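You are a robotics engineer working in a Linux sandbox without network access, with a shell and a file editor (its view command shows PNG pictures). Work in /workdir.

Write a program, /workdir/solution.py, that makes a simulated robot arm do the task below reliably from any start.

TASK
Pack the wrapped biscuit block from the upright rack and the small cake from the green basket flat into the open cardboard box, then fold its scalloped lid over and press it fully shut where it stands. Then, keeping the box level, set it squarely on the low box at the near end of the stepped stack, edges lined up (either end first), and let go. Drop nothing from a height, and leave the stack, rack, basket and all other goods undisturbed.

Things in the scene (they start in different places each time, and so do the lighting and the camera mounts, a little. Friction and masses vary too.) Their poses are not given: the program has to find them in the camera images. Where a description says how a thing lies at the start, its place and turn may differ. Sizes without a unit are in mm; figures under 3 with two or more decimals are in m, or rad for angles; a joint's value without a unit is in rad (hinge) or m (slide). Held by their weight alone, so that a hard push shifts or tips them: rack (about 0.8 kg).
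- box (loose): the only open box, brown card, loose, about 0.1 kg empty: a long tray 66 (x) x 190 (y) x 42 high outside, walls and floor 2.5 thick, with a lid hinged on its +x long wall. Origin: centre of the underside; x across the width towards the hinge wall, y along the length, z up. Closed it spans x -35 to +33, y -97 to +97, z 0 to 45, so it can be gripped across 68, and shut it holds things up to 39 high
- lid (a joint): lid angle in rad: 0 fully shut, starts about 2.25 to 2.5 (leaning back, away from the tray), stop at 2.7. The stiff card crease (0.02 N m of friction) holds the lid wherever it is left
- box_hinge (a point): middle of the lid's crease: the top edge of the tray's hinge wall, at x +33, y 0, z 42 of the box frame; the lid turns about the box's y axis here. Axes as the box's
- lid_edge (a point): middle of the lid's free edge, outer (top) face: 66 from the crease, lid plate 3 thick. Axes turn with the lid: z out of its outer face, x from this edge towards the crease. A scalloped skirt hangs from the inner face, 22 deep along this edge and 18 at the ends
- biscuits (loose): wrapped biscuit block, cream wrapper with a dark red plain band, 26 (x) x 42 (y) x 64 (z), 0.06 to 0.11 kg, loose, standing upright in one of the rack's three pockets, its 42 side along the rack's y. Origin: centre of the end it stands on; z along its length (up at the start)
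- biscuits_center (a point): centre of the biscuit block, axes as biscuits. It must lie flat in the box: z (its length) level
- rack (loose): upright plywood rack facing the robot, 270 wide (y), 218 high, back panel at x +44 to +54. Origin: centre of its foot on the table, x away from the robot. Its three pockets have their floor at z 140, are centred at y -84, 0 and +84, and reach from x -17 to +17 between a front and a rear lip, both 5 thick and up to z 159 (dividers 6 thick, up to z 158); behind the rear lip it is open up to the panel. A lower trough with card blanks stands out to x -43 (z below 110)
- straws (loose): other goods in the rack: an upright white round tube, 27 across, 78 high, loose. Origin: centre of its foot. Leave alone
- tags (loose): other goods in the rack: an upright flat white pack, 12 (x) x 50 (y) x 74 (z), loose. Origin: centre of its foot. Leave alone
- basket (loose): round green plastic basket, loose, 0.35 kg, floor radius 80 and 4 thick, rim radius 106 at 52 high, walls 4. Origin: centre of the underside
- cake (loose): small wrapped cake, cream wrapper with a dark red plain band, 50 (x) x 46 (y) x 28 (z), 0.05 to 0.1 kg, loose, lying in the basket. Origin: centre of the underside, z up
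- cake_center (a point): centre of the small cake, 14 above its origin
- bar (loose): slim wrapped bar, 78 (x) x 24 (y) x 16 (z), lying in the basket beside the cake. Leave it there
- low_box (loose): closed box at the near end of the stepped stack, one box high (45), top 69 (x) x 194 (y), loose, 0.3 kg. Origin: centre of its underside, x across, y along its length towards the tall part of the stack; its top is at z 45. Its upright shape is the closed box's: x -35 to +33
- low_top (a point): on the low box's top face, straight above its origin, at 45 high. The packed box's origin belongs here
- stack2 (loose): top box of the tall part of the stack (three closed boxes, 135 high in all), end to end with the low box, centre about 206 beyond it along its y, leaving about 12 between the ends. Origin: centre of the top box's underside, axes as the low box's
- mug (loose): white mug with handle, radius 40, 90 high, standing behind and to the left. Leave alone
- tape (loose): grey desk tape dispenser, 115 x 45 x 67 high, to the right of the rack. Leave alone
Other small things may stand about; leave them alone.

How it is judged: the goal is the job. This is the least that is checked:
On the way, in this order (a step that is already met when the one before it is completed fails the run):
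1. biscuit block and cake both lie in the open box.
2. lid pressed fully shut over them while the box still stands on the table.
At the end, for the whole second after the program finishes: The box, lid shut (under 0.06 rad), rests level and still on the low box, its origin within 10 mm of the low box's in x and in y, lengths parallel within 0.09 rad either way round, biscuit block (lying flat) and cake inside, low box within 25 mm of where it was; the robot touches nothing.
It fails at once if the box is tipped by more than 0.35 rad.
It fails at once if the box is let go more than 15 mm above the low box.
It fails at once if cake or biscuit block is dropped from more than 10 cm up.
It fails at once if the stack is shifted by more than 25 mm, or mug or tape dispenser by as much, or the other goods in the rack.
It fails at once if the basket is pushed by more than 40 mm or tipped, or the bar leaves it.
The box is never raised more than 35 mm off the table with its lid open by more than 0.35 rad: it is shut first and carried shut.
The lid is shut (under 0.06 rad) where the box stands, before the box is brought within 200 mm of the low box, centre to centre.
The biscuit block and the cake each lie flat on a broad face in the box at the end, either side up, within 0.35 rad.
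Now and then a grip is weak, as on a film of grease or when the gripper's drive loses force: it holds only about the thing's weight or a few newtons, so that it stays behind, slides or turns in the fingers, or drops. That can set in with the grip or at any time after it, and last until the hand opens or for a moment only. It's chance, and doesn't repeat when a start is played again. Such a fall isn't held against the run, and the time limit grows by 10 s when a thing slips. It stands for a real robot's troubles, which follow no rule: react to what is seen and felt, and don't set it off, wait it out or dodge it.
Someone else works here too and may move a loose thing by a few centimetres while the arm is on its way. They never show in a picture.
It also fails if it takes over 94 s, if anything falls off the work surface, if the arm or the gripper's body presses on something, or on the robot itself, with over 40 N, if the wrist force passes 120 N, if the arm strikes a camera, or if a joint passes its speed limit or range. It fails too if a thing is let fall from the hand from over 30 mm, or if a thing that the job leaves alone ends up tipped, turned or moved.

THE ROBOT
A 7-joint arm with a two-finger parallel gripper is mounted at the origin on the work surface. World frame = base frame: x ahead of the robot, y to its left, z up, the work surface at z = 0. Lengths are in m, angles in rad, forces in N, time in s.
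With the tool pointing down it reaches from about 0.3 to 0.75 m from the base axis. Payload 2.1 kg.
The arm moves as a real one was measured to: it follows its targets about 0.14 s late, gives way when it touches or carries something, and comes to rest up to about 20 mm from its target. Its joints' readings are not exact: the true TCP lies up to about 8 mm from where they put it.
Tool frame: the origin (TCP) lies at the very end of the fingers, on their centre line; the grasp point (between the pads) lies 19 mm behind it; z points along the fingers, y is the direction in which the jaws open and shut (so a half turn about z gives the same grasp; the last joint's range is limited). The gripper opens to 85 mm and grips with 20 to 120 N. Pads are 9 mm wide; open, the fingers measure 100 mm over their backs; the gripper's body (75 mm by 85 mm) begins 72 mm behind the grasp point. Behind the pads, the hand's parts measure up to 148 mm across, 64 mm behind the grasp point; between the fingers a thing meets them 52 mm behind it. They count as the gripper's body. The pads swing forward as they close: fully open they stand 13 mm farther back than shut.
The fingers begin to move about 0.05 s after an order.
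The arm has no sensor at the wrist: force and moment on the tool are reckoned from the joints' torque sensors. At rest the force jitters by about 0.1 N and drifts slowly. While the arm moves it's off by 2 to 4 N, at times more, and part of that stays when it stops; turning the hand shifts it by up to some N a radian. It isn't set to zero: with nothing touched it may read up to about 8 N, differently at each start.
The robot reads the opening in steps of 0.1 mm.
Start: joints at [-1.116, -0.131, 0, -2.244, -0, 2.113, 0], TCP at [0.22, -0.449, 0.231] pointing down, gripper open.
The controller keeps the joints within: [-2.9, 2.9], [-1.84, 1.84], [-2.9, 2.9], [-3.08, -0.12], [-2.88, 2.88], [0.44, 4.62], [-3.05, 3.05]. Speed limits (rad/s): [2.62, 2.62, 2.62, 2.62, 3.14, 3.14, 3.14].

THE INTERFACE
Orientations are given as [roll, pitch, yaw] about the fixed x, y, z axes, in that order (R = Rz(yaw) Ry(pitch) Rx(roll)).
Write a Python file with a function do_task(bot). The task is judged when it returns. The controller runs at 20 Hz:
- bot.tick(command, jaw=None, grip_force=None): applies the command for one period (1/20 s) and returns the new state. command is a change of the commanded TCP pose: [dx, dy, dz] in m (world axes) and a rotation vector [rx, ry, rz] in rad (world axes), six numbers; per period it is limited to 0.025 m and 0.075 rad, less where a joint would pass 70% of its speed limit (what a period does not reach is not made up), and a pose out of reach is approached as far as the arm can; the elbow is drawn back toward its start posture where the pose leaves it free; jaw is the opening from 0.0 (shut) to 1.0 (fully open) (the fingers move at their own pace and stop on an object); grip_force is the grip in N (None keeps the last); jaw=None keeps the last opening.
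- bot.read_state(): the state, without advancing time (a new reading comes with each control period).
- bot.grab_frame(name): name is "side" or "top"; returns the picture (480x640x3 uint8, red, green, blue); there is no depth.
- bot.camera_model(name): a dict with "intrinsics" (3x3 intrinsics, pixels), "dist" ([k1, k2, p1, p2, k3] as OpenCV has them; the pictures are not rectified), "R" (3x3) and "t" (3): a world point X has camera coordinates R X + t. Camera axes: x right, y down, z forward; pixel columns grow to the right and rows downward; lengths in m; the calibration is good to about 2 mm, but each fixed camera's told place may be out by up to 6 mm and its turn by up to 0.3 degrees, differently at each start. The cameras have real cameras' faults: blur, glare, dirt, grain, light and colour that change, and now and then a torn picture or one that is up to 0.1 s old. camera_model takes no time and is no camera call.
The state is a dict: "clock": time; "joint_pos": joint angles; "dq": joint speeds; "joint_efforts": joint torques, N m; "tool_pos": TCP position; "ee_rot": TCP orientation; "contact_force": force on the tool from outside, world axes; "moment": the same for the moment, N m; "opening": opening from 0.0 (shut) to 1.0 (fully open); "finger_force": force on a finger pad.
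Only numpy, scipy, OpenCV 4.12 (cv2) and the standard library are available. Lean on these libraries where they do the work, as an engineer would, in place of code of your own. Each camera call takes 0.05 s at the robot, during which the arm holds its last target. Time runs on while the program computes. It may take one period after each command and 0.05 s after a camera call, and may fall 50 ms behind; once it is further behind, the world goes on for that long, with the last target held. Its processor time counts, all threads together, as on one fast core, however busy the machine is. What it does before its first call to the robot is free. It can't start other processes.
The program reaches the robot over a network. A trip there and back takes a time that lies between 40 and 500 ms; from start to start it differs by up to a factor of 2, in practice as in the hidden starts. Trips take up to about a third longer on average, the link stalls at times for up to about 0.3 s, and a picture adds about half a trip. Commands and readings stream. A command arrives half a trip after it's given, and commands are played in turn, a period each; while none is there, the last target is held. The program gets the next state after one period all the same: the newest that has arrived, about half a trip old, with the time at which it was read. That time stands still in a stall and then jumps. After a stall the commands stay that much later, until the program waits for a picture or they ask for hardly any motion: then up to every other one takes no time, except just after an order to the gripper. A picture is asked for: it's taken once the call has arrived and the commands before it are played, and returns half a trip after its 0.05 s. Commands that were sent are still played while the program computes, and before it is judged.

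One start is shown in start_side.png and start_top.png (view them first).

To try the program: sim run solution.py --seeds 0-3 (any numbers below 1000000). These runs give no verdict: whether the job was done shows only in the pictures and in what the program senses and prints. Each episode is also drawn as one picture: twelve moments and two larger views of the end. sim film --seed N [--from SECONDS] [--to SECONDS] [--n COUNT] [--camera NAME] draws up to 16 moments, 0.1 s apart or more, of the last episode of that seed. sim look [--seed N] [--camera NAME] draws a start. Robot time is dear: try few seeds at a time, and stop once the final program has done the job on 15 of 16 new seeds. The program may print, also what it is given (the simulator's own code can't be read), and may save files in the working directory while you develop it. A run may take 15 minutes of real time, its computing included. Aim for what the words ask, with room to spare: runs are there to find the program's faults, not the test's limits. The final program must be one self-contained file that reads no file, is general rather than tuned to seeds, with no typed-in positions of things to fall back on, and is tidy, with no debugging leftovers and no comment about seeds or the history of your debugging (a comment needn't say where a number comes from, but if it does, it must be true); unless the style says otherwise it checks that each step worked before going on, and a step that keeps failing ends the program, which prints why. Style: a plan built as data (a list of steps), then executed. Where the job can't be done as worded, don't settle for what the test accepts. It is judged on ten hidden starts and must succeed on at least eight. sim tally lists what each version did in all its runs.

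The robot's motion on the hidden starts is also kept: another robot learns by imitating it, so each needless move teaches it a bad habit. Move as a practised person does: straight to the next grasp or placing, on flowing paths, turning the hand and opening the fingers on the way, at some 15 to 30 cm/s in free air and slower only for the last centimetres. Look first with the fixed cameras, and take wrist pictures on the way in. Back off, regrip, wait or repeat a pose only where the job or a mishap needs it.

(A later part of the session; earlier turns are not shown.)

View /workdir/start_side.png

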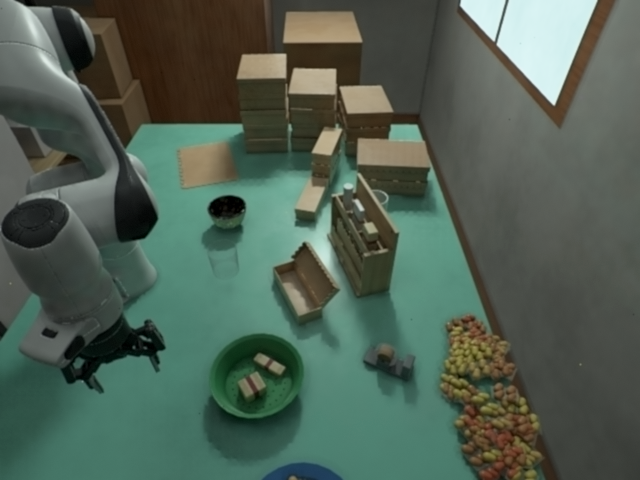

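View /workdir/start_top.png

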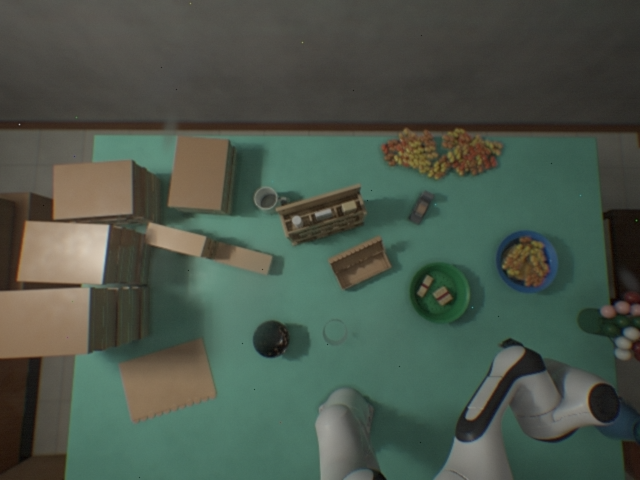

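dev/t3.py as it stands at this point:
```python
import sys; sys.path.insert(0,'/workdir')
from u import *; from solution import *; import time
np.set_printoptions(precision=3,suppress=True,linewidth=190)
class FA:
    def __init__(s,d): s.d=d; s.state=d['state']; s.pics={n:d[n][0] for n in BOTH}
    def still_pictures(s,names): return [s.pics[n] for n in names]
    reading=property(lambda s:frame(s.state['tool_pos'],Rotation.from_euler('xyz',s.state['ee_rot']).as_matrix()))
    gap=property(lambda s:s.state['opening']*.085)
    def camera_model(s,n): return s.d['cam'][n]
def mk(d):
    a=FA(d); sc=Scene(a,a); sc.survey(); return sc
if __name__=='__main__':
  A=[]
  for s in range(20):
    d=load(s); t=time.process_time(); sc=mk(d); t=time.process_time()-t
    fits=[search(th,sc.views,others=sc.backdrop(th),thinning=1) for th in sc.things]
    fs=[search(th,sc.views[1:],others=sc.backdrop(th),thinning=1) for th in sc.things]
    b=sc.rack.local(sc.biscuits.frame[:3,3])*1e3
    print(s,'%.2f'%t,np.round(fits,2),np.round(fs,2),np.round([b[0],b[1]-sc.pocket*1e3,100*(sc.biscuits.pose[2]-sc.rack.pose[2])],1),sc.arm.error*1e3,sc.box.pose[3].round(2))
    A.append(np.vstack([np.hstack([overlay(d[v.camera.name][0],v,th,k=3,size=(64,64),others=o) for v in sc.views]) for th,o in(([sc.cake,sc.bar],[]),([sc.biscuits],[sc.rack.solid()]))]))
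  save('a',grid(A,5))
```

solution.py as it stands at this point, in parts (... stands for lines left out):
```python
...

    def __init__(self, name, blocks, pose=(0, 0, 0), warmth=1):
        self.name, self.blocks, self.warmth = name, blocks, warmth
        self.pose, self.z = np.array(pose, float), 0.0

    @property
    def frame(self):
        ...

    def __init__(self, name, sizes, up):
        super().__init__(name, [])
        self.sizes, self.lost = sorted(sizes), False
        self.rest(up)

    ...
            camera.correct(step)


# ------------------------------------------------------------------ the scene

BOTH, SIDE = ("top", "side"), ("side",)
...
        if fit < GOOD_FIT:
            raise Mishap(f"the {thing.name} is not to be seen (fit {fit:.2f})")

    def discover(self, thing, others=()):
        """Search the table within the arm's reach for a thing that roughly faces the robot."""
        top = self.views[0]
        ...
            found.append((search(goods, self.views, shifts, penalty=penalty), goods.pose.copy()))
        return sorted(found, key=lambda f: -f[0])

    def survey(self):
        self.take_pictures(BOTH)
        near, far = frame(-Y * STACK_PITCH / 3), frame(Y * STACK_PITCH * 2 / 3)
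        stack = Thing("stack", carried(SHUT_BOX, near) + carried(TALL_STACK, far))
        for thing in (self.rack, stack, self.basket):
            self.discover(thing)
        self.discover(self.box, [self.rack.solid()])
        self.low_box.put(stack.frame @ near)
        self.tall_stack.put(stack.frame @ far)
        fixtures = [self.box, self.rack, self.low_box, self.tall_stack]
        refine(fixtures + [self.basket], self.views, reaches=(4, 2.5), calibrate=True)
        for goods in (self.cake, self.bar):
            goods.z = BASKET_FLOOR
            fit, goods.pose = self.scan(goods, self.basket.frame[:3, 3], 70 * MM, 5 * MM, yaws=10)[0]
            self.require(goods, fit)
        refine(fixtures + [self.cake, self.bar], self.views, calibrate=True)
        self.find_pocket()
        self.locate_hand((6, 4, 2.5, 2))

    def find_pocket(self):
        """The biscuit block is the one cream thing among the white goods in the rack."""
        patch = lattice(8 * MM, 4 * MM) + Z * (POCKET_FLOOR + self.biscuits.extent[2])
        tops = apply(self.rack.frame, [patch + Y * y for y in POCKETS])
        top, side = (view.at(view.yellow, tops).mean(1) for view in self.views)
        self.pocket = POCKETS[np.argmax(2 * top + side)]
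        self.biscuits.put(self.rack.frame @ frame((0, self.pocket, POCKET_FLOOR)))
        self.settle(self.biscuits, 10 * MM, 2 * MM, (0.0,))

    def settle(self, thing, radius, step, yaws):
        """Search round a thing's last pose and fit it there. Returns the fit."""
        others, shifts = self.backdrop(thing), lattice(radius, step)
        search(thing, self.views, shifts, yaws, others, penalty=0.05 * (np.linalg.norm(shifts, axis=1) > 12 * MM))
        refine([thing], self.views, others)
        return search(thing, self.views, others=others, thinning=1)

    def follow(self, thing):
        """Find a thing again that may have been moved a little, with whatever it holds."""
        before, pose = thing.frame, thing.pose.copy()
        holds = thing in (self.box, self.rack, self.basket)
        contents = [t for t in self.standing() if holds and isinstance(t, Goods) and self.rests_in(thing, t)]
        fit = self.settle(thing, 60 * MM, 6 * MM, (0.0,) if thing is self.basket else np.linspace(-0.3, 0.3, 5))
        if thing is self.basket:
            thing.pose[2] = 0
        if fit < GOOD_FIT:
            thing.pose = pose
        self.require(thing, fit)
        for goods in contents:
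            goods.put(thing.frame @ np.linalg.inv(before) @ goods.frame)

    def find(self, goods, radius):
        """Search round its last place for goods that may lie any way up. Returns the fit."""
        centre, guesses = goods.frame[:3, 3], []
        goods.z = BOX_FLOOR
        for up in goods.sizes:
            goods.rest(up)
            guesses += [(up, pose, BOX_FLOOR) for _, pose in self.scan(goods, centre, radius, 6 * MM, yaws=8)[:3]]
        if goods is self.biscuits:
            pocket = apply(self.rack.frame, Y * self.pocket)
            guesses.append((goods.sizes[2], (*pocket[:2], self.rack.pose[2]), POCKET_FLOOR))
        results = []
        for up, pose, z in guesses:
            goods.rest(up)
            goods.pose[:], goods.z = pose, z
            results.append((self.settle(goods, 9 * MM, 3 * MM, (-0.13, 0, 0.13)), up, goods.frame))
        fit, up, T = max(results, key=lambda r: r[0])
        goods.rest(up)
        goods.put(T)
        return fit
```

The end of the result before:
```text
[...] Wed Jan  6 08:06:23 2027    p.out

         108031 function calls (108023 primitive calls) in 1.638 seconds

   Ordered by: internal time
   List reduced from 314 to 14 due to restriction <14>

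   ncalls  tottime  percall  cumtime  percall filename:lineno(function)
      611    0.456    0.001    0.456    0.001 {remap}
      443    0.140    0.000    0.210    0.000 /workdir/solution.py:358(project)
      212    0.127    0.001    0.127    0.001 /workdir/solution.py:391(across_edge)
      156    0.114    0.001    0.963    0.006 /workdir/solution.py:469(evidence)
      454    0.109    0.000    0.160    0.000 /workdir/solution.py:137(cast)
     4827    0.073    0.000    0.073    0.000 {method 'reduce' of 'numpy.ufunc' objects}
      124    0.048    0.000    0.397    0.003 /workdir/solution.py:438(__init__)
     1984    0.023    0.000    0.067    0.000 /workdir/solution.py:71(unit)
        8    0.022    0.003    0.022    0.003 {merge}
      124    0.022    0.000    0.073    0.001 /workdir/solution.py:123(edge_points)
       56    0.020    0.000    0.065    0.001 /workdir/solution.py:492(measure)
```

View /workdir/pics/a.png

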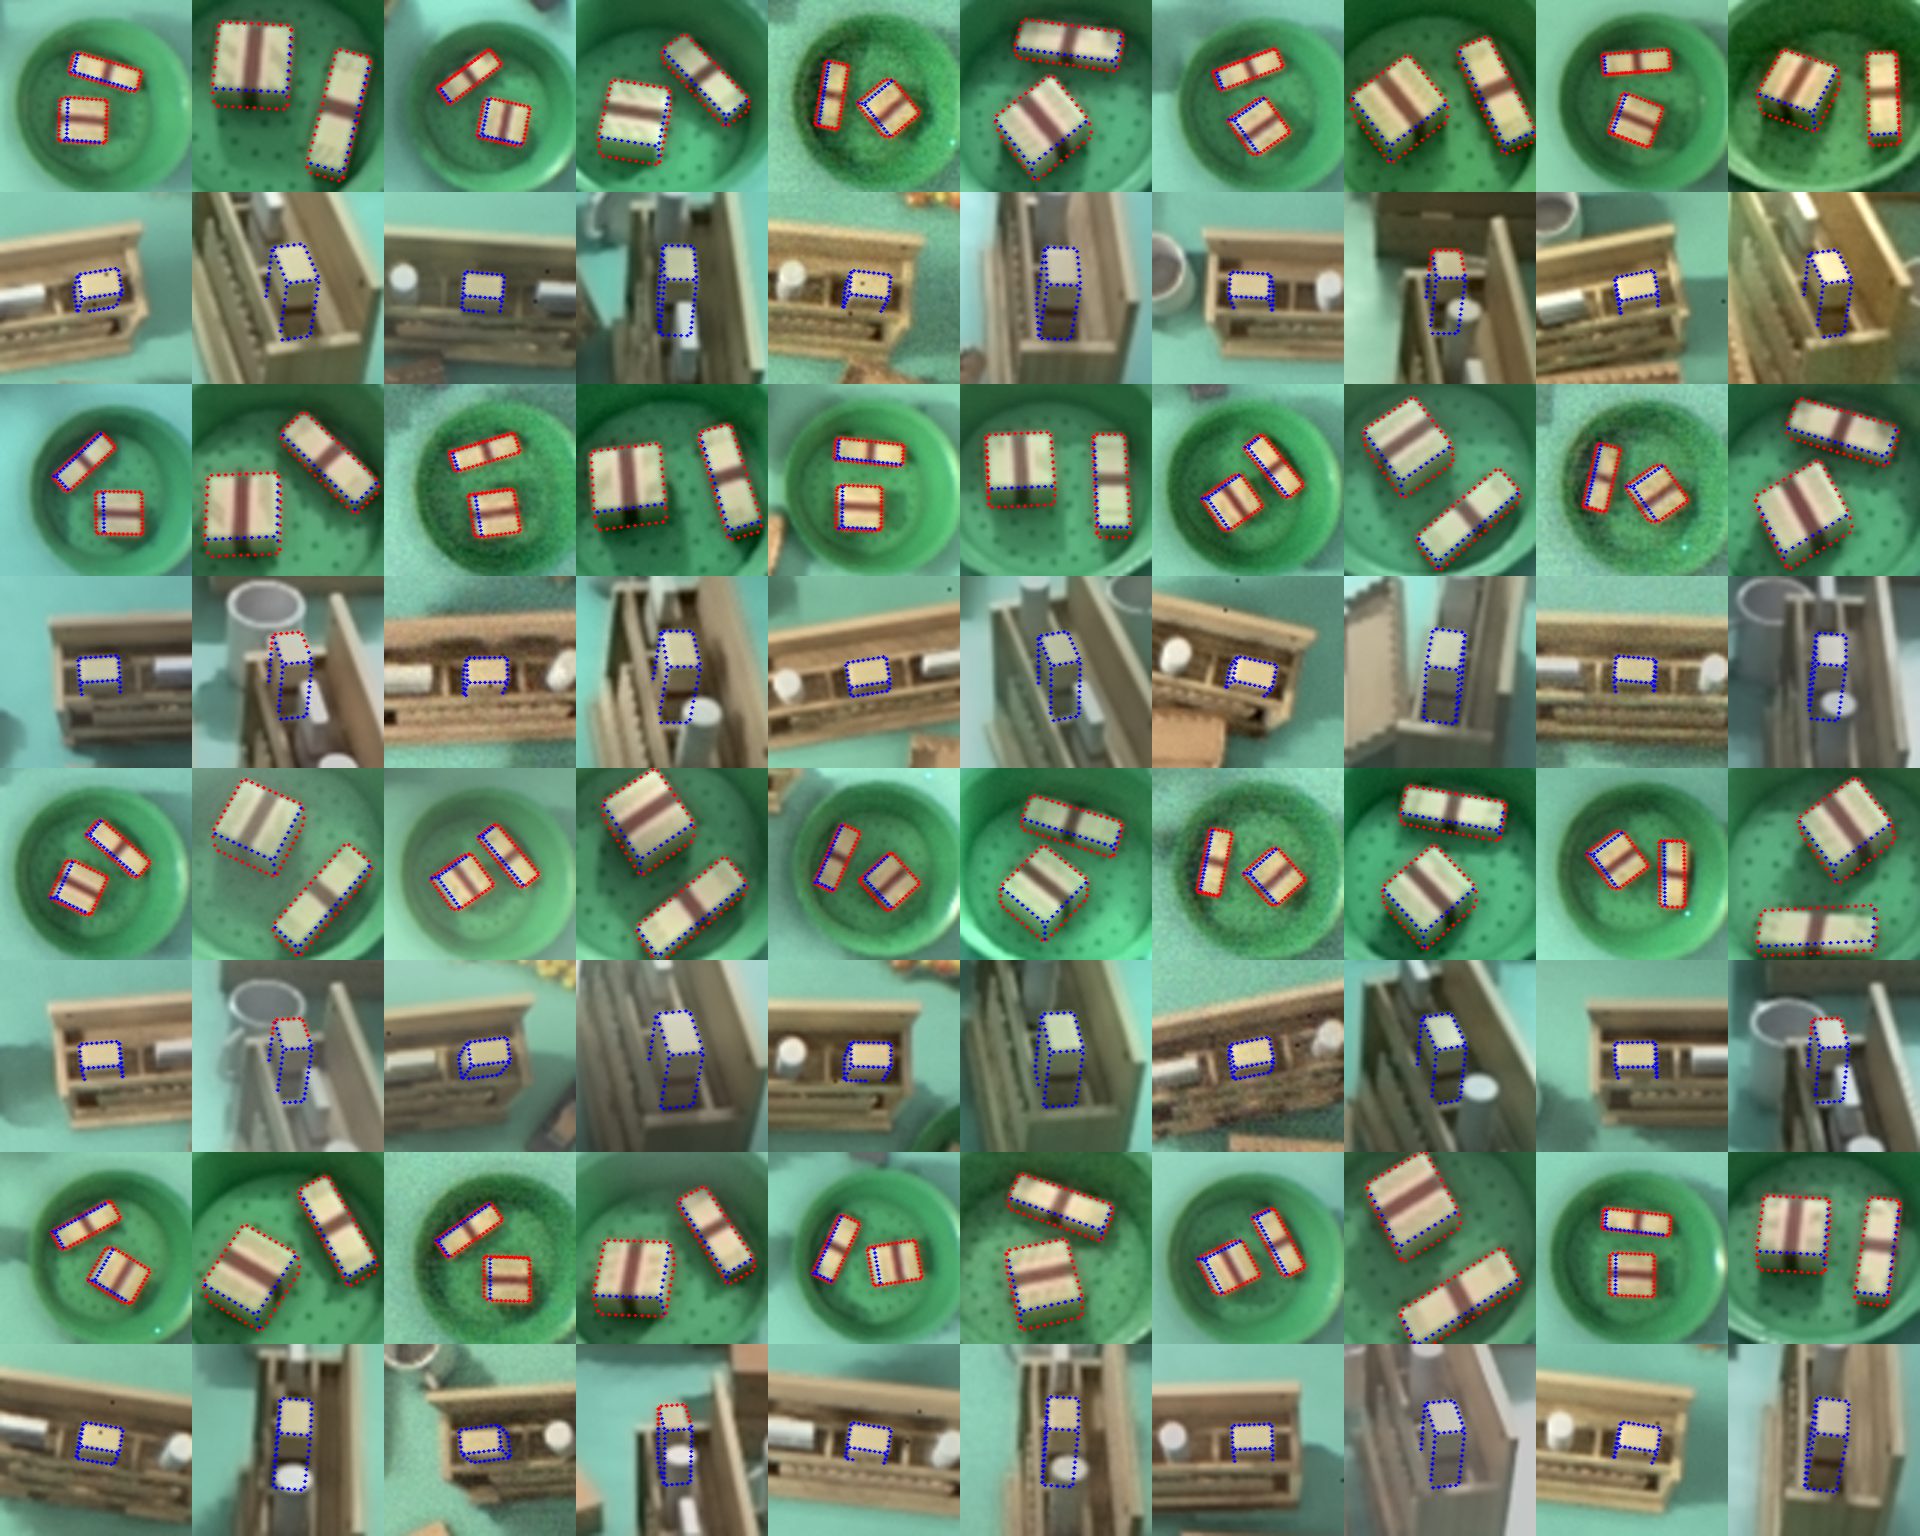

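```bash
cd /workdir; python3 - <<'E'
s=open('/workdir/solution.py').read()
a=s.index('# ------------------------------------------------------------------ the scene')
head=s[:a]
rest='''# ------------------------------------------------------------------ the arm

PERIOD = 0.05
FAST, BRISK, CAREFUL, CREEP = 0.27, 0.17, 0.10, 0.04
TURN_RATE = 1.15
BLEND = np.hanning(10)[1:-1] / np.hanning(10).sum()
LAG = 0.11
# A model of the arm's soft controller and joint friction, in line with its recorded motion.
JOINT_STIFFNESS, JOINT_DAMPING = np.diag([40, 30, 50, 25, 35, 25, 10]), np.diag([4, 6, 5, 5, 3, 2, 1])
TOOL_STIFFNESS, TOOL_DAMPING = np.diag([400] * 3 + [15] * 3), np.diag([37] * 3 + [2] * 3)
JOINT_FRICTION = np.array([0.85, 1.45, 0.6, 0.9, 0.95, 0.47, 0.32])
LINK_MASSES = [(1, 3.2, (0, -0.07, 0.03)), (2, 2.4, (0.04, 0.02, -0.04)), (3, 2.9, (-0.04, 0.04, 0.02)),
               (4, 2.5, (0, 0.04, -0.11)), (5, 2.0, (0.06, 0, 0)), (6, 2.0, (0, 0, 0.13))]
TRIM_LIMIT = np.array([0.04] * 3 + [0.15] * 3)


class Arm:
    """Follows blended paths. Poses given to it are where the cameras should see the TCP."""

    def __init__(self, bot):
        self.bot, self.state = bot, bot.read_state()
        self.error = np.zeros(3)
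        self.aim = self.sent = self.expected = self.reading
        self.in_flight = collections.deque([self.aim] * 3, 3)
        self.velocity, self.miss, self.trim = np.zeros((3, 6))
        self.joint_velocity, self.friction = np.zeros((2, 7))
        self.forces = collections.deque([self.state["contact_force"]] * 16, 16)
        self.jaw, self.grip_force, self.held_gap = FULL_GAP, 40.0, None

    @property
    def reading(self):
        return frame(self.state["tool_pos"], Rotation.from_euler("xyz", self.state["ee_rot"]).as_matrix())

    @property
    def pose(self):
        return shifted(self.reading, self.error)

    @property
    def target(self):
        return shifted(self.aim, self.error)

    @property
    def gap(self):
        return self.state["opening"] * FULL_GAP

    @property
    def push(self):
        """The force on the tool beyond what was read a moment ago."""
        return self.forces[-1] - np.median(list(self.forces)[:10], 0)

    def lead(self):
        """How far the command must lead the aim for all joints to follow it LAG late."""
        links = link_frames(self.state["joint_pos"])
        J, flange = jacobian(links, Z * TOOL_LENGTH), jacobian(links, Z * FLANGE)
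        inverse = J.T @ np.linalg.inv(J @ J.T + 9e-4 * np.eye(6))
        speed = inverse @ self.velocity
        acceleration, self.joint_velocity = (speed - self.joint_velocity) / PERIOD, speed
        self.friction = np.clip(self.friction + (speed + 2.5 * inverse @ self.miss) * PERIOD / 0.002, -1, 1)
        torque = JOINT_FRICTION * self.friction + 0.08 * acceleration
        torque += (JOINT_DAMPING + flange.T @ TOOL_DAMPING @ flange) @ speed
        for link, mass, centre in LINK_MASSES:
            lever = jacobian(links, centre, link)[:3]
            torque += mass * lever.T @ lever @ acceleration
        return J @ np.linalg.solve(JOINT_STIFFNESS + flange.T @ TOOL_STIFFNESS @ flange, torque) - LAG * self.velocity

    def tick(self, aim, touching=False):
        """One period towards `aim`, as the joints read it. While touching, height is not corrected."""
        ease = PERIOD / (PERIOD + LAG)
        self.velocity += ease * (difference(aim, self.aim) / PERIOD - self.velocity)
        self.aim = aim
        step = difference(moved(aim, self.lead() + self.trim + 0.35 * self.miss), self.sent)
        for part, limit in ((step[:3], 0.024), (step[3:], 0.072)):
            part *= min(1, limit / (np.linalg.norm(part) + 1e-12))
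        self.sent = moved(self.sent, step)
        clock = self.state["clock"]
        self.state = self.bot.tick(step, jaw=self.jaw / FULL_GAP, grip_force=self.grip_force)
        self.in_flight.append(aim)
        pace = ease * difference(self.in_flight[0], self.expected)
        self.expected = moved(self.expected, pace)
        if self.state["clock"] <= clock:
            return
        self.forces.append(self.state["contact_force"])
        self.miss = difference(self.expected, self.reading)
        for miss, v, slow, most in ((self.miss[:3], pace[:3], 0.003, 0.008), (self.miss[3:], pace[3:], 0.01, 0.03)):
            # At speed, an error along the path is mostly the network's delay.
            miss[:] = np.clip(miss - v * (v @ miss) / (v @ v + slow ** 2), -most, most)
        self.miss[2] *= not touching
        haste = min(1, np.linalg.norm(pace[:3]) / 0.012 + np.linalg.norm(pace[3:]) / 0.05)
        self.trim = np.clip(self.trim * (1 - 0.08 * haste) + 0.06 * self.miss, -TRIM_LIMIT, TRIM_LIMIT)

    def path(self, waypoints):
        """(aim, jaw) for each period, through (pose, speed[, jaw]) waypoints with rounded corners."""
        poses, jaws = [self.aim], [self.jaw] * (len(BLEND) // 2)
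        for pose, speed, *jaw in waypoints:
            start = poses[-1]
            change = difference(shifted(pose, -self.error), start)
            seconds = max(np.linalg.norm(change[:3]) / speed, np.linalg.norm(change[3:]) / TURN_RATE)
            n = max(1, round(seconds / PERIOD))
            poses += [moved(start, change * (i + 1) / n) for i in range(n)]
            jaws += (jaw or jaws[-1:]) * n
        padded = np.array(poses[:1] * (len(BLEND) - 2) + poses + poses[-1:] * (len(BLEND) - 1))
        smooth = np.lib.stride_tricks.sliding_window_view(padded, len(BLEND), 0) @ BLEND
        u, _, vt = np.linalg.svd(smooth[:, :3, :3])
        smooth[:, :3, :3] = u @ vt
        return list(zip(smooth, jaws + jaws[-1:] * len(BLEND)))

    def stop(self):
        """Stay where the hand is."""
        self.aim = self.expected = self.reading
        self.in_flight.extend([self.aim] * 3)
        self.velocity[:] = self.joint_velocity[:] = self.miss[:] = 0

    def check_load(self):
        if self.held_gap and self.gap < self.held_gap - 8 * MM:
            self.stop()
            raise Mishap("it slipped out of the fingers")

    def move(self, *waypoints, limit=14.0):
        for aim, self.jaw in self.path(waypoints):
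            self.tick(aim)
            self.check_load()
            if np.linalg.norm(self.push) > limit:
                self.stop()
                raise Mishap("the hand bumped into something")

    def lower(self, *waypoints, force):
        """Follow the waypoints down to a surface at the last one and press on it with `force`.
        Returns how far above that waypoint the hand came to rest."""
        goal = waypoints[-1][0]
        path = self.path(waypoints + ((shifted(goal, -Z * (4 + force) * MM), CREEP),))
        for aim, self.jaw in path + path[-1:] * 4:
            self.tick(aim, touching=aim[2, 3] + self.error[2] < goal[2, 3])
            self.check_load()
            if self.push[2] > force:
                break
        self.stop()
        return self.pose[2, 3] - goal[2, 3]

    def wait(self, periods, touching=False):
        for _ in range(periods):
            self.tick(self.aim, touching)

    def still_pictures(self, names):
        self.wait(2)
        pictures = [self.bot.grab_frame(name) for name in names]
        self.state = self.bot.read_state()
        self.expected = self.aim
        self.velocity[:] = self.joint_velocity[:] = 0
        return pictures

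    def grasp(self, width, force):
        """Close the fingers until they stand still, and check that they hold something `width` wide."""
        self.wait(2)
        self.jaw, self.grip_force, gaps = 0.0, force, [self.gap]
        for _ in range(30):
            clock = self.state["clock"]
            self.tick(self.aim, touching=True)
            gaps += [self.gap] * (self.state["clock"] > clock)
            if len(gaps) > 3 and gaps[-1] < gaps[0] - MM and gaps[-3] - gaps[-1] < 0.4 * MM:
                break
        if abs(self.gap - width) > 6 * MM:
            raise Mishap(f"the fingers closed to {self.gap / MM:.0f} mm, not {width / MM:.0f} mm")
        self.held_gap = self.gap

    def release(self, gap):
        self.jaw, self.held_gap = gap, None
        for _ in range(14):
            self.tick(self.aim, touching=True)
            if self.gap > gap - MM:
                break


# ------------------------------------------------------------------ the scene

BOTH, SIDE = ("top", "side"), ("side",)
GOOD_FIT = 0.28


class Scene:
    """What the cameras have shown of the things and of the gripper."""

    def __init__(self, bot, arm):
        self.arm, self.views = arm, []
        self.cameras = {name: Camera(name, bot.camera_model(name)) for name in BOTH}
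        self.box, self.rack = Box(), Thing("rack", RACK)
        self.low_box, self.tall_stack = Thing("low box", SHUT_BOX), Thing("tall stack", TALL_STACK)
        self.basket = Thing("basket", BASKET, warmth=-1)
        self.cake, self.bar = Goods("cake", (50, 46, 28), up=28), Goods("bar", (78, 24, 16), up=16)
        self.biscuits = Goods("biscuit block", (26, 42, 64), up=64)
        self.things = [self.box, self.rack, self.low_box, self.tall_stack, self.basket,
                       self.cake, self.bar, self.biscuits]
        self.pocket = 0.0
        self.held, self.grip = None, None
        # Kalman filter for the gripper's error: seven joint offsets and a shift of the cameras.
        self.offsets, self.spread = np.zeros(10), np.eye(10) * 0.003 ** 2

    def standing(self, *but):
        return [thing for thing in self.things if thing not in (self.held, *but) and not thing.lost]

    def rack_goods(self, half_depth, half_width):
        return [block((-half_depth, half_depth), (y / MM - half_width, y / MM + half_width), (140, 218))
                for y in POCKETS if y != self.pocket]

    def backdrop(self, thing):
        """The solids near a thing that can hide its edges or show behind them."""
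        near = [t for t in self.standing(thing, self.basket) if np.linalg.norm(t.pose[:2] - thing.pose[:2]) < 0.3]
        return [t.solid() for t in near] + [Solid(self.rack_goods(12, 20), self.rack.frame)] * (self.rack in near)

    def obstacles(self, *but):
        in_rack = Solid(RACK_TROUGH + self.rack_goods(15, 27), self.rack.frame)
        return [thing.solid() for thing in self.standing(*but)] + [in_rack]

    def holder(self, goods):
        """The rack, box or basket that the goods are in, if any."""
        if goods.z > POCKET_FLOOR / 2:
            return self.rack
        if (np.abs(self.box.local(goods.frame[:3, 3])[:2]) < (25 * MM, 85 * MM)).all():
            return self.box
        if np.linalg.norm(goods.pose[:2] - self.basket.pose[:2]) < BASKET_RADIUS:
            return self.basket
        return None

    def take_pictures(self, names):
        pictures = self.arm.still_pictures(names)
        self.views = [View(self.cameras[name], picture) for name, picture in zip(names, pictures)]
        for view in self.views:
            view.hide_arm(link_frames(self.arm.state["joint_pos"]))

    def look(self, names=SIDE):
        self.take_pictures(names)
        self.locate_hand((4, 2.5, 2))

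    def locate_hand(self, reaches):
        """Update the gripper's error from the views, then blank it and its load out of them."""
        arm = self.arm
        G = np.c_[jacobian(link_frames(arm.state["joint_pos"]), Z * TOOL_LENGTH)[:3], np.eye(3)]
        expected, doubt = G @ self.offsets, G @ self.spread @ G.T + np.eye(3) * MM ** 2
        hand = Hand(arm.reading, arm.gap, expected)
        load = [Solid(self.held.shape(), hand.frame @ self.grip)] if self.held else []
        outlines = [Outline(hand, view, load) for view in self.views]
        for reach in reaches:
            offset, weight, gain = map(np.concatenate, zip(*(outline.measure(reach) for outline in outlines)))
            step, information = robust_step(gain, offset, weight, np.linalg.inv(doubt), expected - hand.pose)
            hand.pose += step
            for outline in outlines:
                outline.points += step
        K = self.spread @ G.T @ np.linalg.inv(doubt)
        self.offsets += K @ (hand.pose - expected)
        self.spread += K @ (np.linalg.inv(information) - doubt) @ K.T
        arm.error = hand.pose
        for view, solid in itertools.product(self.views, [hand.solid()] + load):
            view.hide_solid(solid)

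    def require(self, thing, fit):
        if fit < GOOD_FIT:
            raise Mishap(f"the {thing.name} is not to be seen (fit {fit:.2f})")

''' + s[s.index('    def discover('):s.index('    def survey(')] + '''    def survey(self):
        self.take_pictures(BOTH)
        near, far = frame(-Y * STACK_PITCH / 3), frame(Y * STACK_PITCH * 2 / 3)
        stack = Thing("stack", carried(SHUT_BOX, near) + carried(TALL_STACK, far))
        for thing in (self.rack, stack, self.basket):
            self.discover(thing)
        self.discover(self.box, [self.rack.solid()])
        self.low_box.put(stack.frame @ near)
        self.tall_stack.put(stack.frame @ far)
        fixtures = [self.rack, self.low_box, self.tall_stack]
        refine(fixtures + [self.basket], self.views, [self.box.solid()], reaches=(4, 2.5), calibrate=True)
        self.find_lid(LID_AT_START + np.linspace(-0.14, 0.14, 5), 9 * MM, 3 * MM)
        for goods in (self.cake, self.bar):
            goods.z = BASKET_FLOOR
            fit, goods.pose = self.scan(goods, self.basket.frame[:3, 3], 70 * MM, 5 * MM, yaws=10)[0]
            self.require(goods, fit)
        refine(fixtures + [self.box, self.cake, self.bar], self.views, calibrate=True)
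        self.find_pocket()
        self.locate_hand((6, 4, 2.5, 2))

    def find_pocket(self):
        """The biscuit block is the one cream thing among the white goods in the rack."""
        patch = lattice(8 * MM, 4 * MM) + Z * (POCKET_FLOOR + self.biscuits.extent[2])
        tops = apply(self.rack.frame, [patch + Y * y for y in POCKETS])
        top, side = (view.at(view.yellow, tops).mean(1) for view in self.views)
        self.pocket = POCKETS[np.argmax(2 * top + side)]
        self.biscuits.put(self.rack.frame @ frame((0, self.pocket, POCKET_FLOOR)))

    def find_lid(self, angles, radius, step):
        """Choose the lid angle, and with it the box's place, that fits best."""
        box, start, results = self.box, self.box.pose.copy(), []
        for angle in angles:
            box.pose = np.r_[start[:3], angle]
            results.append((search(box, self.views, lattice(radius, step), others=[self.rack.solid()]), box.pose))
        box.pose = max(results, key=lambda r: r[0])[1]

    def settle(self, thing, radius, step, yaws):
        """Search round a thing's last pose and fit it there. Returns the fit."""
        others, shifts = self.backdrop(thing), lattice(radius, step)
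        search(thing, self.views, shifts, yaws, others, penalty=0.04 * (np.linalg.norm(shifts, axis=1) > 12 * MM))
        refine([thing], self.views, others)
        return search(thing, self.views, others=others, thinning=1)

    def follow(self, thing, radius=60 * MM):
        """Find a thing again that may have been moved a little, and take along what is in it."""
        before, pose = thing.frame, thing.pose.copy()
        contents = [t for t in self.standing() if isinstance(t, Goods) and self.holder(t) is thing]
        fit = self.settle(thing, radius, 5 * MM, np.linspace(-0.3, 0.3, 7))
        if fit < GOOD_FIT:
            thing.pose = pose
        self.require(thing, fit)
        for goods in contents:
            goods.put(thing.frame @ np.linalg.inv(before) @ goods.frame)

    def find(self, goods, radius):
        """Search round their last place for goods that may lie any way up. Returns the fit."""
        centre, guesses, results = goods.frame[:3, 3], [], []
        goods.z = BOX_FLOOR
        for up in goods.sizes:
            goods.rest(up)
            guesses += [(up, pose, BOX_FLOOR) for _, pose in self.scan(goods, centre, radius, 6 * MM, yaws=8)[:3]]
        if goods is self.biscuits:
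            pocket = apply(self.rack.frame, Y * self.pocket)
            guesses.append((goods.sizes[2], (*pocket[:2], self.rack.pose[2]), POCKET_FLOOR))
        for up, pose, z in guesses:
            goods.rest(up)
            goods.pose[:], goods.z = pose, z
            results.append((self.settle(goods, 9 * MM, 3 * MM, (-0.13, 0, 0.13)), up, goods.frame))
        fit, up, T = max(results, key=lambda r: r[0])
        goods.rest(up)
        goods.put(T)
        return fit


# ------------------------------------------------------------------ the job

GOODS_GRIP, BOX_GRIP = 40.0, 45.0
# The biscuit block and the fingers round it leave only 2 mm a side in the tray. So the hand takes
# it aslant near its top, sets its lower edge on the tray's floor at LEAN, and lets it settle flat.
PICK_TILT, LEAN = 0.55, 0.68
SPOT = 41 * MM
CARRY_HEIGHT = 0.1
LID_TILT = 0.22

Grasp = collections.namedtuple("Grasp", "base hand width depth")
Grasp.__doc__ = """A way to hold goods. `base` is a frame on their underside with y along the jaws' axis,
`hand` the TCP in that frame, `width` their size between the jaws and `depth` their size along x."""


def clearance(points, poses, solids):
    points = np.concatenate([apply(T, points) for T in poses])
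    return min(solid.clearance(points) for solid in solids)


class Job:
    """The steps that PLAN is made of. Each raises a Mishap if it did not work."""

    def __init__(self, bot):
        self.arm = Arm(bot)
        self.scene = Scene(bot, self.arm)
        self.grasp = None
        self.way_out = []

    def travel(self, goal, jaw=None):
        """Leave by the way out that the last step left, and go to `goal` over what is in between."""
        arm, scene = self.arm, self.scene
        jaw = arm.jaw if jaw is None else jaw
        way_out, self.way_out = self.way_out, []
        start = way_out[-1][0] if way_out else arm.target
        points, solids = hand_points(arm.gap if scene.held else jaw), scene.obstacles()
        if scene.held:
            points = np.r_[points, Solid(scene.held.shape(), scene.grip).surface_points(20 * MM)]
        wanted = min(18 * MM, clearance(points, [start, goal], solids)) - 2 * MM
        line, routes = [between(start, goal, share) for share in np.linspace(0, 1, 9)], []
        for height in min(start[2, 3], goal[2, 3]) + np.arange(12) * 20 * MM:
            route = [start] + [shifted(T, Z * max(0, height - T[2, 3])) for T in line[1:-1]] + [goal]
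            midway = [between(a, b, 0.5) for a, b in zip(route, route[1:])]
            routes.append((min(wanted, clearance(points, route + midway, solids)), -height, route))
            if routes[-1][0] == wanted:
                break
        route = max(routes, key=lambda r: r[:2])[2]
        arm.move(*way_out, *((T, FAST, jaw) for T in route[1:]))

    def leave(self, shift, speed=BRISK):
        self.way_out = [(shifted(self.arm.target, shift), speed)]

    def awkwardness(self, pose):
        """How far the hand must turn to a pose, plus a cost for the last joint's limit and for the
        wrist's ledge hiding the fingers from the side camera."""
        twist = wrap(heading(pose) - np.arctan2(pose[1, 3], pose[0, 3]))
        facing = unit(pose[:2, 0] + pose[:2, 1]) @ unit(self.scene.cameras["side"].eye[:2] - pose[:2, 3])
        turning = np.linalg.norm(difference(pose, self.arm.target)[3:])
        return turning + 10 * max(0, abs(twist) - 2.3) + 3 * max(0, facing - 0.5)

    def survey(self):
        self.scene.survey()

    def choose_grasp(self, goods):
        """The grasp with room for the fingers that asks the least turning of the hand."""
        options, solids = [], self.scene.obstacles(goods)
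        for quarter in range(4):
            depth, width = goods.extent[[quarter % 2, 1 - quarter % 2]]
            if goods.flat and depth < 55 * MM:
                hand = frame(Z * (9 * MM - tip_setback(width)), DOWN)
            elif not goods.flat and width > depth:
                tip = (11 * MM - depth / 2, 0, goods.extent[2] - 17 * MM)
                hand = frame(tip, turn(-Y * PICK_TILT) @ DOWN) @ frame(Z * tip_setback(width))
            else:
                continue
            grasp = Grasp(goods.frame @ spun(quarter * np.pi / 2), hand, width, depth)
            pose = grasp.base @ hand
            room = clearance(hand_points(self.opening(grasp)), [pose @ frame(-Z * d * MM) for d in (4, 20, 40)], solids)
            cost = self.awkwardness(pose) + 0.5 * max(0, 8 - room / MM)
            cost += 0.6 * abs(wrap(heading(pose) - self.scene.box.pose[2], np.pi)) if goods.flat else 0
            cost += 0 if goods.flat else 3 * (1 - unit(pose[:2, 3]) @ grasp.base[:2, 0])
            options.append((cost, grasp))
        return min(options, key=lambda o: o[0])[1]

    @staticmethod
    def opening(grasp):
        return min(grasp.width + 18 * MM, FULL_GAP)

    def packed(self, goods):
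        scene = self.scene
        return (not goods.lost and goods.flat and scene.holder(goods) is scene.box
                and (goods is scene.biscuits or abs(scene.box.local(goods.frame[:3, 3])[1]) > 27 * MM))

    def pick(self, name):
        arm, scene = self.arm, self.scene
        goods = getattr(scene, name)
        if goods.lost:
            self.look_for(goods)
        if self.packed(goods):
            return
        grasp = self.choose_grasp(goods)
        pose = grasp.base @ grasp.hand
        aside = -unit(pose[:3, 3] * (1, 1, 0)) * 30 * MM * goods.flat
        self.travel(shifted(pose @ frame(-Z * 62 * MM), aside), self.opening(grasp))

        holder = scene.holder(goods)
        scene.look(SIDE if goods.flat else BOTH)
        if holder in (scene.rack, scene.box):
            scene.follow(holder)
        if holder is scene.basket:
            self.follow_basket()
        if holder is scene.rack:
            scene.settle(goods, 18 * MM, 3 * MM, (0.0,))
            x, y, _ = scene.rack.local(goods.frame[:3, 3])
            goods.put(scene.rack.frame @ frame((np.clip(x, -2 * MM, 2 * MM), y, POCKET_FLOOR)))
        else:
            goods.lost = True
            scene.follow(goods)
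        grasp = self.choose_grasp(goods)
        pose = grasp.base @ grasp.hand

        goods.lost = True
        arm.move((pose @ frame(-Z * 42 * MM), BRISK, self.opening(grasp)), (pose @ frame(-Z * 10 * MM), CAREFUL),
                 (pose, CREEP * 1.5), limit=8)
        arm.grasp(grasp.width, GOODS_GRIP)
        self.grasp, scene.held, scene.grip = grasp, goods, np.linalg.inv(pose) @ goods.frame
        self.leave(Z * (40 * MM if holder is scene.rack else 75 * MM))

    def follow_basket(self):
        """The bar shows better than the basket whether the basket has been moved."""
        scene = self.scene
        before = scene.bar.pose.copy()
        if scene.settle(scene.bar, 60 * MM, 5 * MM, (-0.25, 0, 0.25)) < 0.55:
            scene.bar.pose = before
        scene.basket.pose[:2] += scene.bar.pose[:2] - before[:2]

    def look_for(self, goods):
        """Find goods that slipped or were missed, from one side of them and then the other."""
        scene, last = self.scene, goods.frame
        for swing in (0.0, 0.55):
            self.stand_clear(last[:3, 3], swing)
            scene.look(BOTH)
            scene.follow(scene.box)
            goods.put(last)
            if scene.find(goods, 0.15) > 0.5:
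                goods.lost = False
                return
        goods.put(last)
        raise Mishap(f"the {goods.name} is not to be found")

    def stand_clear(self, place, swing):
        arm = self.arm
        spot = turn(Z * swing) @ unit(place * (1, 1, 0)) * max(0.33, np.linalg.norm(place[:2]) - 0.17)
        self.travel(frame(spot + Z * 0.18, turn(Z * heading(arm.target)) @ DOWN))

    def resting(self, spot):
        """The TCP's pose for setting the held goods down so that they come to lie flat at `spot`."""
        goods, grasp = self.scene.held, self.grasp
        if goods.flat:
            return spot @ grasp.hand
        tipped = frame(-X * goods.extent[2] / 2, turn(Y * (np.pi / 2 - LEAN))) @ frame(-X * grasp.depth / 2)
        return spot @ tipped @ grasp.hand

    def box_spot(self, goods):
        """The free half of the tray, with x the way the held goods have to point there."""
        scene = self.scene
        other = scene.cake if goods is scene.biscuits else scene.biscuits
        side = -np.sign(scene.box.local(other.frame[:3, 3])[1]) if self.packed(other) else -1
        spot = scene.box.frame @ frame((0, side * SPOT, BOX_FLOOR))
        if goods.flat:
            return min((spot, spot @ spun(np.pi)), key=lambda T: self.awkwardness(self.resting(T)))
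        return spot @ frame(-X * 2 * MM) @ spun(side * np.pi / 2)

    def pack(self, name):
        arm, scene = self.arm, self.scene
        goods = getattr(scene, name)
        if scene.held is not goods:
            return
        above = Z * (BOX_RIM + 6 * MM)
        self.travel(shifted(self.resting(self.box_spot(goods)), above + Z * 14 * MM - scene.box.frame[:3, 0] * 12 * MM))
        scene.look()
        scene.follow(scene.box)
        self.set_down(self.box_spot(goods), above)

    def set_down(self, spot, above):
        arm, scene = self.arm, self.scene
        goods, pose = scene.held, self.resting(spot)
        height = arm.lower((shifted(pose, above + Z * 4 * MM), CAREFUL), (shifted(pose, Z * 8 * MM), CAREFUL),
                           (pose, CREEP), force=4)
        if height > 20 * MM:
            self.leave(Z * 20 * MM)
            raise Mishap(f"it met something {height / MM:.0f} mm above the floor", resume=SAME_STEP)
        arm.release(arm.gap + (9 * MM if goods.flat else 4 * MM))
        length = self.grasp.depth if goods.flat else goods.extent[2]
        goods.rest(goods.sizes[0])
        goods.put(spot @ spun(np.pi / 2 * (length > self.grasp.width)))
        goods.lost, scene.held = False, None
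        self.leave(Z * (BOX_RIM + 22 * MM - min(pose[2, 3], 30 * MM)))

    def lid_finger(self, along, angle, reach, gap=0.0, tilt=LID_TILT):
        """The TCP for the shut fingers, leaning towards the tray, to reach `reach` past the lid's
        edge and `gap` behind it."""
        edge = apply(frame(HINGE + Y * along, turn(Y * angle)), (-68 * MM, 0, 3 * MM))
        return self.scene.box.frame @ frame(edge, turn(-Y * tilt) @ DOWN) @ frame((4.5 * MM + gap, 0, reach))

    def lid_hook(self):
        """Where along the lid to get behind it: near the middle, as far as the rack leaves room."""
        scene, points = self.scene, hand_points(0.0)
        solids = scene.obstacles(scene.box)

        def cost(along):
            poses = [self.lid_finger(along, scene.box.pose[3], reach, 6 * MM) for reach in (22 * MM, 0)]
            return abs(along) + 12 * max(0, 6 * MM - clearance(points, poses, solids))
        return min(np.linspace(-60, 60, 7) * MM, key=cost)

    def check_packing(self):
        """Go to the lid's edge, and from there see that both goods lie flat in the box."""
        scene = self.scene
        self.travel(shifted(self.lid_finger(self.lid_hook(), scene.box.pose[3], 0, 6 * MM), Z * 35 * MM), 0.0)
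        scene.look(BOTH)
        scene.follow(scene.box)
        for name in ("cake", "biscuits"):
            goods = getattr(scene, name)
            if scene.settle(goods, 21 * MM, 3 * MM, (-0.15, 0, 0.15)) < 0.45 or not self.packed(goods):
                goods.lost = True
                raise Mishap(f"the {goods.name} is not seen lying flat in the box", resume=f"pick {name}")

    def shut_lid(self):
        """Hook the fingers behind the lid's edge, sweep it over, and press it down."""
        arm, box = self.arm, self.scene.box
        along, start, upright = self.lid_hook(), box.pose[3], np.pi / 2 - LID_TILT
        way = []
        if start > upright:
            way += [(self.lid_finger(along, start, -12 * MM, 6 * MM), BRISK, 0.0),
                    (self.lid_finger(along, start, 22 * MM, 6 * MM), CAREFUL),
                    (self.lid_finger(along, start, 22 * MM, 2 * MM), CREEP)]
            # The fingers rise a little faster than the edge, so that their friction lifts it.
            way += [(self.lid_finger(along, angle, reach), CAREFUL)
                    for angle, reach in zip(np.linspace(start, upright, 6), np.linspace(22, 15, 6) * MM)]
        for angle in np.linspace(min(start, upright), 0, 6)[1:]:
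            share = angle / upright
            face = apply(frame(HINGE + Y * along * share, turn(Y * angle)), (-52 * MM, 0, (3 + 4.5 * share) * MM))
            way.append((box.frame @ frame(face, turn(-Y * LID_TILT * share) @ DOWN), CAREFUL))
        height = arm.lower(*way, force=7)
        box.pose[3] = 0.0
        self.leave(Z * 20 * MM)
        if height > 6 * MM:
            raise Mishap(f"the lid stopped {height / MM:.0f} mm short")

    def box_grasp(self):
        T = self.scene.box.frame @ frame(BOX_MIDDLE + Z * (13 * MM - tip_setback(BOX_WIDTH)))
        return min((T @ spun(side * np.pi / 2) @ frame(rotation=DOWN) for side in (1, -1)), key=self.awkwardness)

    def pick_box(self):
        arm, scene, box = self.arm, self.scene, self.scene.box
        self.travel(shifted(self.box_grasp(), Z * 48 * MM), FULL_GAP)
        scene.look()
        scene.follow(box)
        if box.pose[3] > 0.15:
            raise Mishap("the lid is not shut", resume="shut lid")
        pose = self.box_grasp()
        arm.move((shifted(pose, Z * 42 * MM), CAREFUL), (shifted(pose, Z * 8 * MM), CAREFUL), (pose, CREEP * 1.5), limit=8)
        arm.grasp(BOX_WIDTH, BOX_GRIP)
        scene.held, scene.grip = box, np.linalg.inv(pose) @ box.frame
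        scene.cake.lost = scene.biscuits.lost = True
        self.leave(Z * (CARRY_HEIGHT - 15 * MM - box.z))

    def stacked(self):
        """The TCP's pose with the held box square on the low box, the nearer way round."""
        scene = self.scene
        top = scene.low_box.frame @ frame(BOX_MIDDLE + Z * BOX_HEIGHT)
        return min((top @ spun(angle) @ frame(-BOX_MIDDLE) @ np.linalg.inv(scene.grip) for angle in (0, np.pi)),
                   key=self.awkwardness)

    def stack_box(self):
        arm, scene = self.arm, self.scene
        back = -scene.low_box.frame[:3, 1]
        self.travel(shifted(self.stacked(), Z * (CARRY_HEIGHT - BOX_HEIGHT) + back * 25 * MM))
        scene.look(BOTH)
        scene.follow(scene.low_box)
        pose = self.stacked()
        height = arm.lower((shifted(pose, Z * 14 * MM + back * 2 * MM), CAREFUL), (shifted(pose, Z * 8 * MM), CREEP),
                           (pose, CREEP), force=7)
        scene.box.put(pose @ scene.grip)
        arm.release(FULL_GAP)
        scene.held = None
        self.leave(Z * 70 * MM)

    def check_stack(self):
        arm, scene, box = self.arm, self.scene, self.scene.box
        arm.move(*self.way_out)
        self.way_out = []
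        scene.look(BOTH)
        scene.follow(box)
        refine([box, scene.low_box], scene.views, [scene.tall_stack.solid()])
        offset = scene.low_box.local(apply(box.frame, BOX_MIDDLE))[:2] - BOX_MIDDLE[:2]
        askew = wrap(box.pose[2] - scene.low_box.pose[2], np.pi)
        report = f"{offset[0] / MM:.1f} mm across, {offset[1] / MM:.1f} mm along and {askew:.3f} rad off the low box"
        if np.abs(offset).max() > 6 * MM or abs(askew) > 0.06:
            raise Mishap("the box is " + report)
        print(f"done: the box is {report}, lid at {box.pose[3]:.2f} rad")

    def recover(self, mishap):
        """Get the hand free, and note where a thing that has left it was last."""
        arm, scene = self.arm, self.scene
        if scene.held and arm.gap > arm.held_gap - 8 * MM:
            return
        if scene.held:
            scene.held.put(arm.pose @ scene.grip)
            scene.held.z = 0.0
        elif arm.jaw == 0 and arm.gap > 5 * MM:
            arm.release(min(arm.gap + 10 * MM, FULL_GAP))
        scene.held = arm.held_gap = None
        self.way_out = self.way_out or [(arm.target @ frame(-Z * 50 * MM), BRISK)]


SAME_STEP = "the same step"
TRIES = 4
Step = collections.namedtuple("Step", "name action arguments on_failure")
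PLAN = [
    Step("survey", Job.survey, (), "survey"),
    Step("pick cake", Job.pick, ("cake",), "pick cake"),
    Step("pack cake", Job.pack, ("cake",), "pick cake"),
    Step("pick biscuits", Job.pick, ("biscuits",), "pick biscuits"),
    Step("pack biscuits", Job.pack, ("biscuits",), "pick biscuits"),
    Step("check packing", Job.check_packing, (), "check packing"),
    Step("shut lid", Job.shut_lid, (), "pick box"),
    Step("pick box", Job.pick_box, (), "pick box"),
    Step("stack box", Job.stack_box, (), "pick box"),
    Step("check stack", Job.check_stack, (), "pick box"),
]


def do_task(bot):
    job, failures, index = Job(bot), collections.Counter(), 0
    names = [step.name for step in PLAN]
    while index < len(PLAN):
        step = PLAN[index]
        try:
            step.action(job, *step.arguments)
            index += 1
        except Mishap as mishap:
            failures[step.name] += 1
            print(f"{job.arm.state['clock']:.1f} s, {step.name}: {mishap}")
            if failures[step.name] == TRIES:
                print(f"giving up: '{step.name}' failed {TRIES} times")
                return
            job.recover(mishap)
            if mishap.resume != SAME_STEP:
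                index = names.index(mishap.resume or step.on_failure)
'''
s=head+rest
s=s.replace('''        self.pose, self.z = np.array(pose, float), 0.0
''','''        self.pose, self.z, self.lost = np.array(pose, float), 0.0, False
''').replace("self.sizes, self.lost = sorted(sizes), False","self.sizes = sorted(sizes)")
open('/workdir/solution.py','w').write(s)
E
cd dev; export OMP_NUM_THREADS=1 OPENBLAS_NUM_THREADS=1; python3 t3.py | cut -c1-200; python3 - <<'E'
from t3 import *
for s in range(0,20,2):
    sc=mk(load(s)); c=sc.cake; out=[]
    for dy in(0,np.pi/2):
        c.pose[2]+=dy; refine([c],sc.views); r=[Outline(c,v).measure(3) for v in sc.views]; out.append(np.average(np.abs(np.concatenate([x[0] for x in r])),weights=np.concatenate([x[1] for x in r])))
    print(np.round(out,2),end=' ')
E
```

```text
0 1.38 [0.64 0.59 0.58 0.63 0.59 0.86 0.89 0.71] [0.6  0.58 0.5  0.58 0.61 0.83 0.89 0.71] [ 0. -0.  0.] [-2.147 -0.506  0.12 ] 2.43
1 1.62 [0.54 0.56 0.65 0.67 0.37 0.85 0.88 0.74] [0.58 0.53 0.54 0.61 0.2  0.82 0.87 0.7 ] [ 0.  0. -0.] [-4.515  1.023  0.636] 2.48
2 1.34 [0.64 0.6  0.61 0.69 0.56 0.86 0.9  0.73] [0.6  0.59 0.53 0.63 0.53 0.85 0.87 0.72] [0. 0. 0.] [ 1.646  1.243 -1.072] 2.37
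3 1.31 [0.65 0.64 0.64 0.48 0.61 0.87 0.9  0.63] [0.61 0.62 0.52 0.41 0.63 0.84 0.89 0.55] [ 0. -0.  0.] [-2.411  0.538  1.476] 2.28
4 1.28 [0.62 0.53 0.64 0.52 0.55 0.85 0.87 0.66] [0.5  0.43 0.49 0.41 0.47 0.8  0.83 0.59] [ 0. -0.  0.] [-6.211 -2.268 -0.827] 2.62
5 1.14 [0.64 0.58 0.65 0.64 0.52 0.83 0.9  0.65] [0.56 0.53 0.51 0.58 0.47 0.82 0.89 0.59] [0. 0. 0.] [-4.901 -1.66  -0.117] 2.25
6 1.22 [0.72 0.62 0.75 0.64 0.63 0.86 0.89 0.76] [0.68 0.61 0.63 0.49 0.62 0.82 0.86 0.79] [-0.  0.  0.] [-4.067  0.401  0.401] 2.47
7 1.38 [0.58 0.58 0.59 0.55 0.36 0.83 0.83 0.47] [0.47 0.5  0.45 0.44 0.17 0.77 0.78 0.34] [0. 0. 0.] [-5.67  -0.787  0.393] 2.31
8 1.57 [0.61 0.57 0.64 0.51 0.5  0.85 0.88 0.55] [0.52 0.51 0.47 0.4  0.35 0.81 0.85 0.45] [-0. -0.  0.] [-5.226 -3.835  0.951] 2.45
9 1.34 [0.65 0.5  0.66 0.49 0.48 0.84 0.89 0.35] [0.56 0.37 0.56 0.38 0.35 0.83 0.87 0.11] [-0. -0.  0.] [-2.927 -0.901 -2.37 ] 2.41
10 1.14 [0.57 0.55 0.58 0.63 0.42 0.74 0.82 0.44] [0.47 0.47 0.42 0.46 0.25 0.58 0.75 0.29] [0. 0. 0.] [-4.321  1.455  0.915] 2.36
11 1.09 [0.54 0.51 0.6  0.38 0.41 0.84 0.86 0.55] [0.51 0.43 0.52 0.36 0.41 0.85 0.87 0.5 ] [0. 0. 0.] [-5.122 -3.091  0.68 ] 2.28
12 1.06 [0.6  0.6  0.66 0.67 0.36 0.82 0.72 0.64] [0.59 0.56 0.55 0.65 0.17 0.78 0.55 0.52] [0. 0. 0.] [-5.195  1.589  0.641] 2.32
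13 1.32 [0.64 0.56 0.7  0.68 0.4  0.84 0.86 0.65] [0.56 0.48 0.65 0.64 0.25 0.84 0.83 0.59] [0. 0. 0.] [-4.553  0.577  0.764] 2.6
14 1.19 [0.66 0.57 0.67 0.68 0.5  0.86 0.85 0.58] [0.58 0.53 0.61 0.65 0.41 0.84 0.82 0.5 ] [0. 0. 0.] [-5.282 -0.227  0.139] 2.41
15 1.35 [0.68 0.6  0.72 0.65 0.48 0.84 0.89 0.76] [0.61 0.57 0.65 0.55 0.36 0.82 0.88 0.7 ] [-0.  0.  0.] [-4.427  1.286  1.684] 2.4
16 1.04 [0.47 0.58 0.72 0.55 0.5  0.86 0.88 0.58] [0.45 0.53 0.63 0.44 0.37 0.83 0.85 0.49] [-0.  0.  0.] [-5.765 -5.119 -0.809] 2.29
17 1.01 [0.58 0.59 0.67 0.64 0.47 0.81 0.87 0.67] [0.56 0.58 0.6  0.48 0.39 0.76 0.84 0.61] [ 0. -0.  0.] [-7.481  0.144  1.543] 2.3
18 1.42 [0.66 0.52 0.58 0.61 0.56 0.87 0.88 0.54] [0.57 0.38 0.6  0.51 0.54 0.84 0.86 0.43] [ 0. -0.  0.] [-3.728  1.492 -0.129] 2.5
19 1.44 [0.58 0.58 0.66 0.49 0.5  0.83 0.87 0.75] [0.57 0.55 0.57 0.43 0.4  0.8  0.84 0.74] [ 0. -0.  0.] [-0.378 -0.282  0.074] 2.31
[0.33 0.83] [0.58 0.83] [0.48 0.78] [0.49 0.84] [0.51 0.72] [0.45 0.79] [0.5  0.71] [0.59 0.82] [0.61 0.85] [0.55 0.7 ]
```

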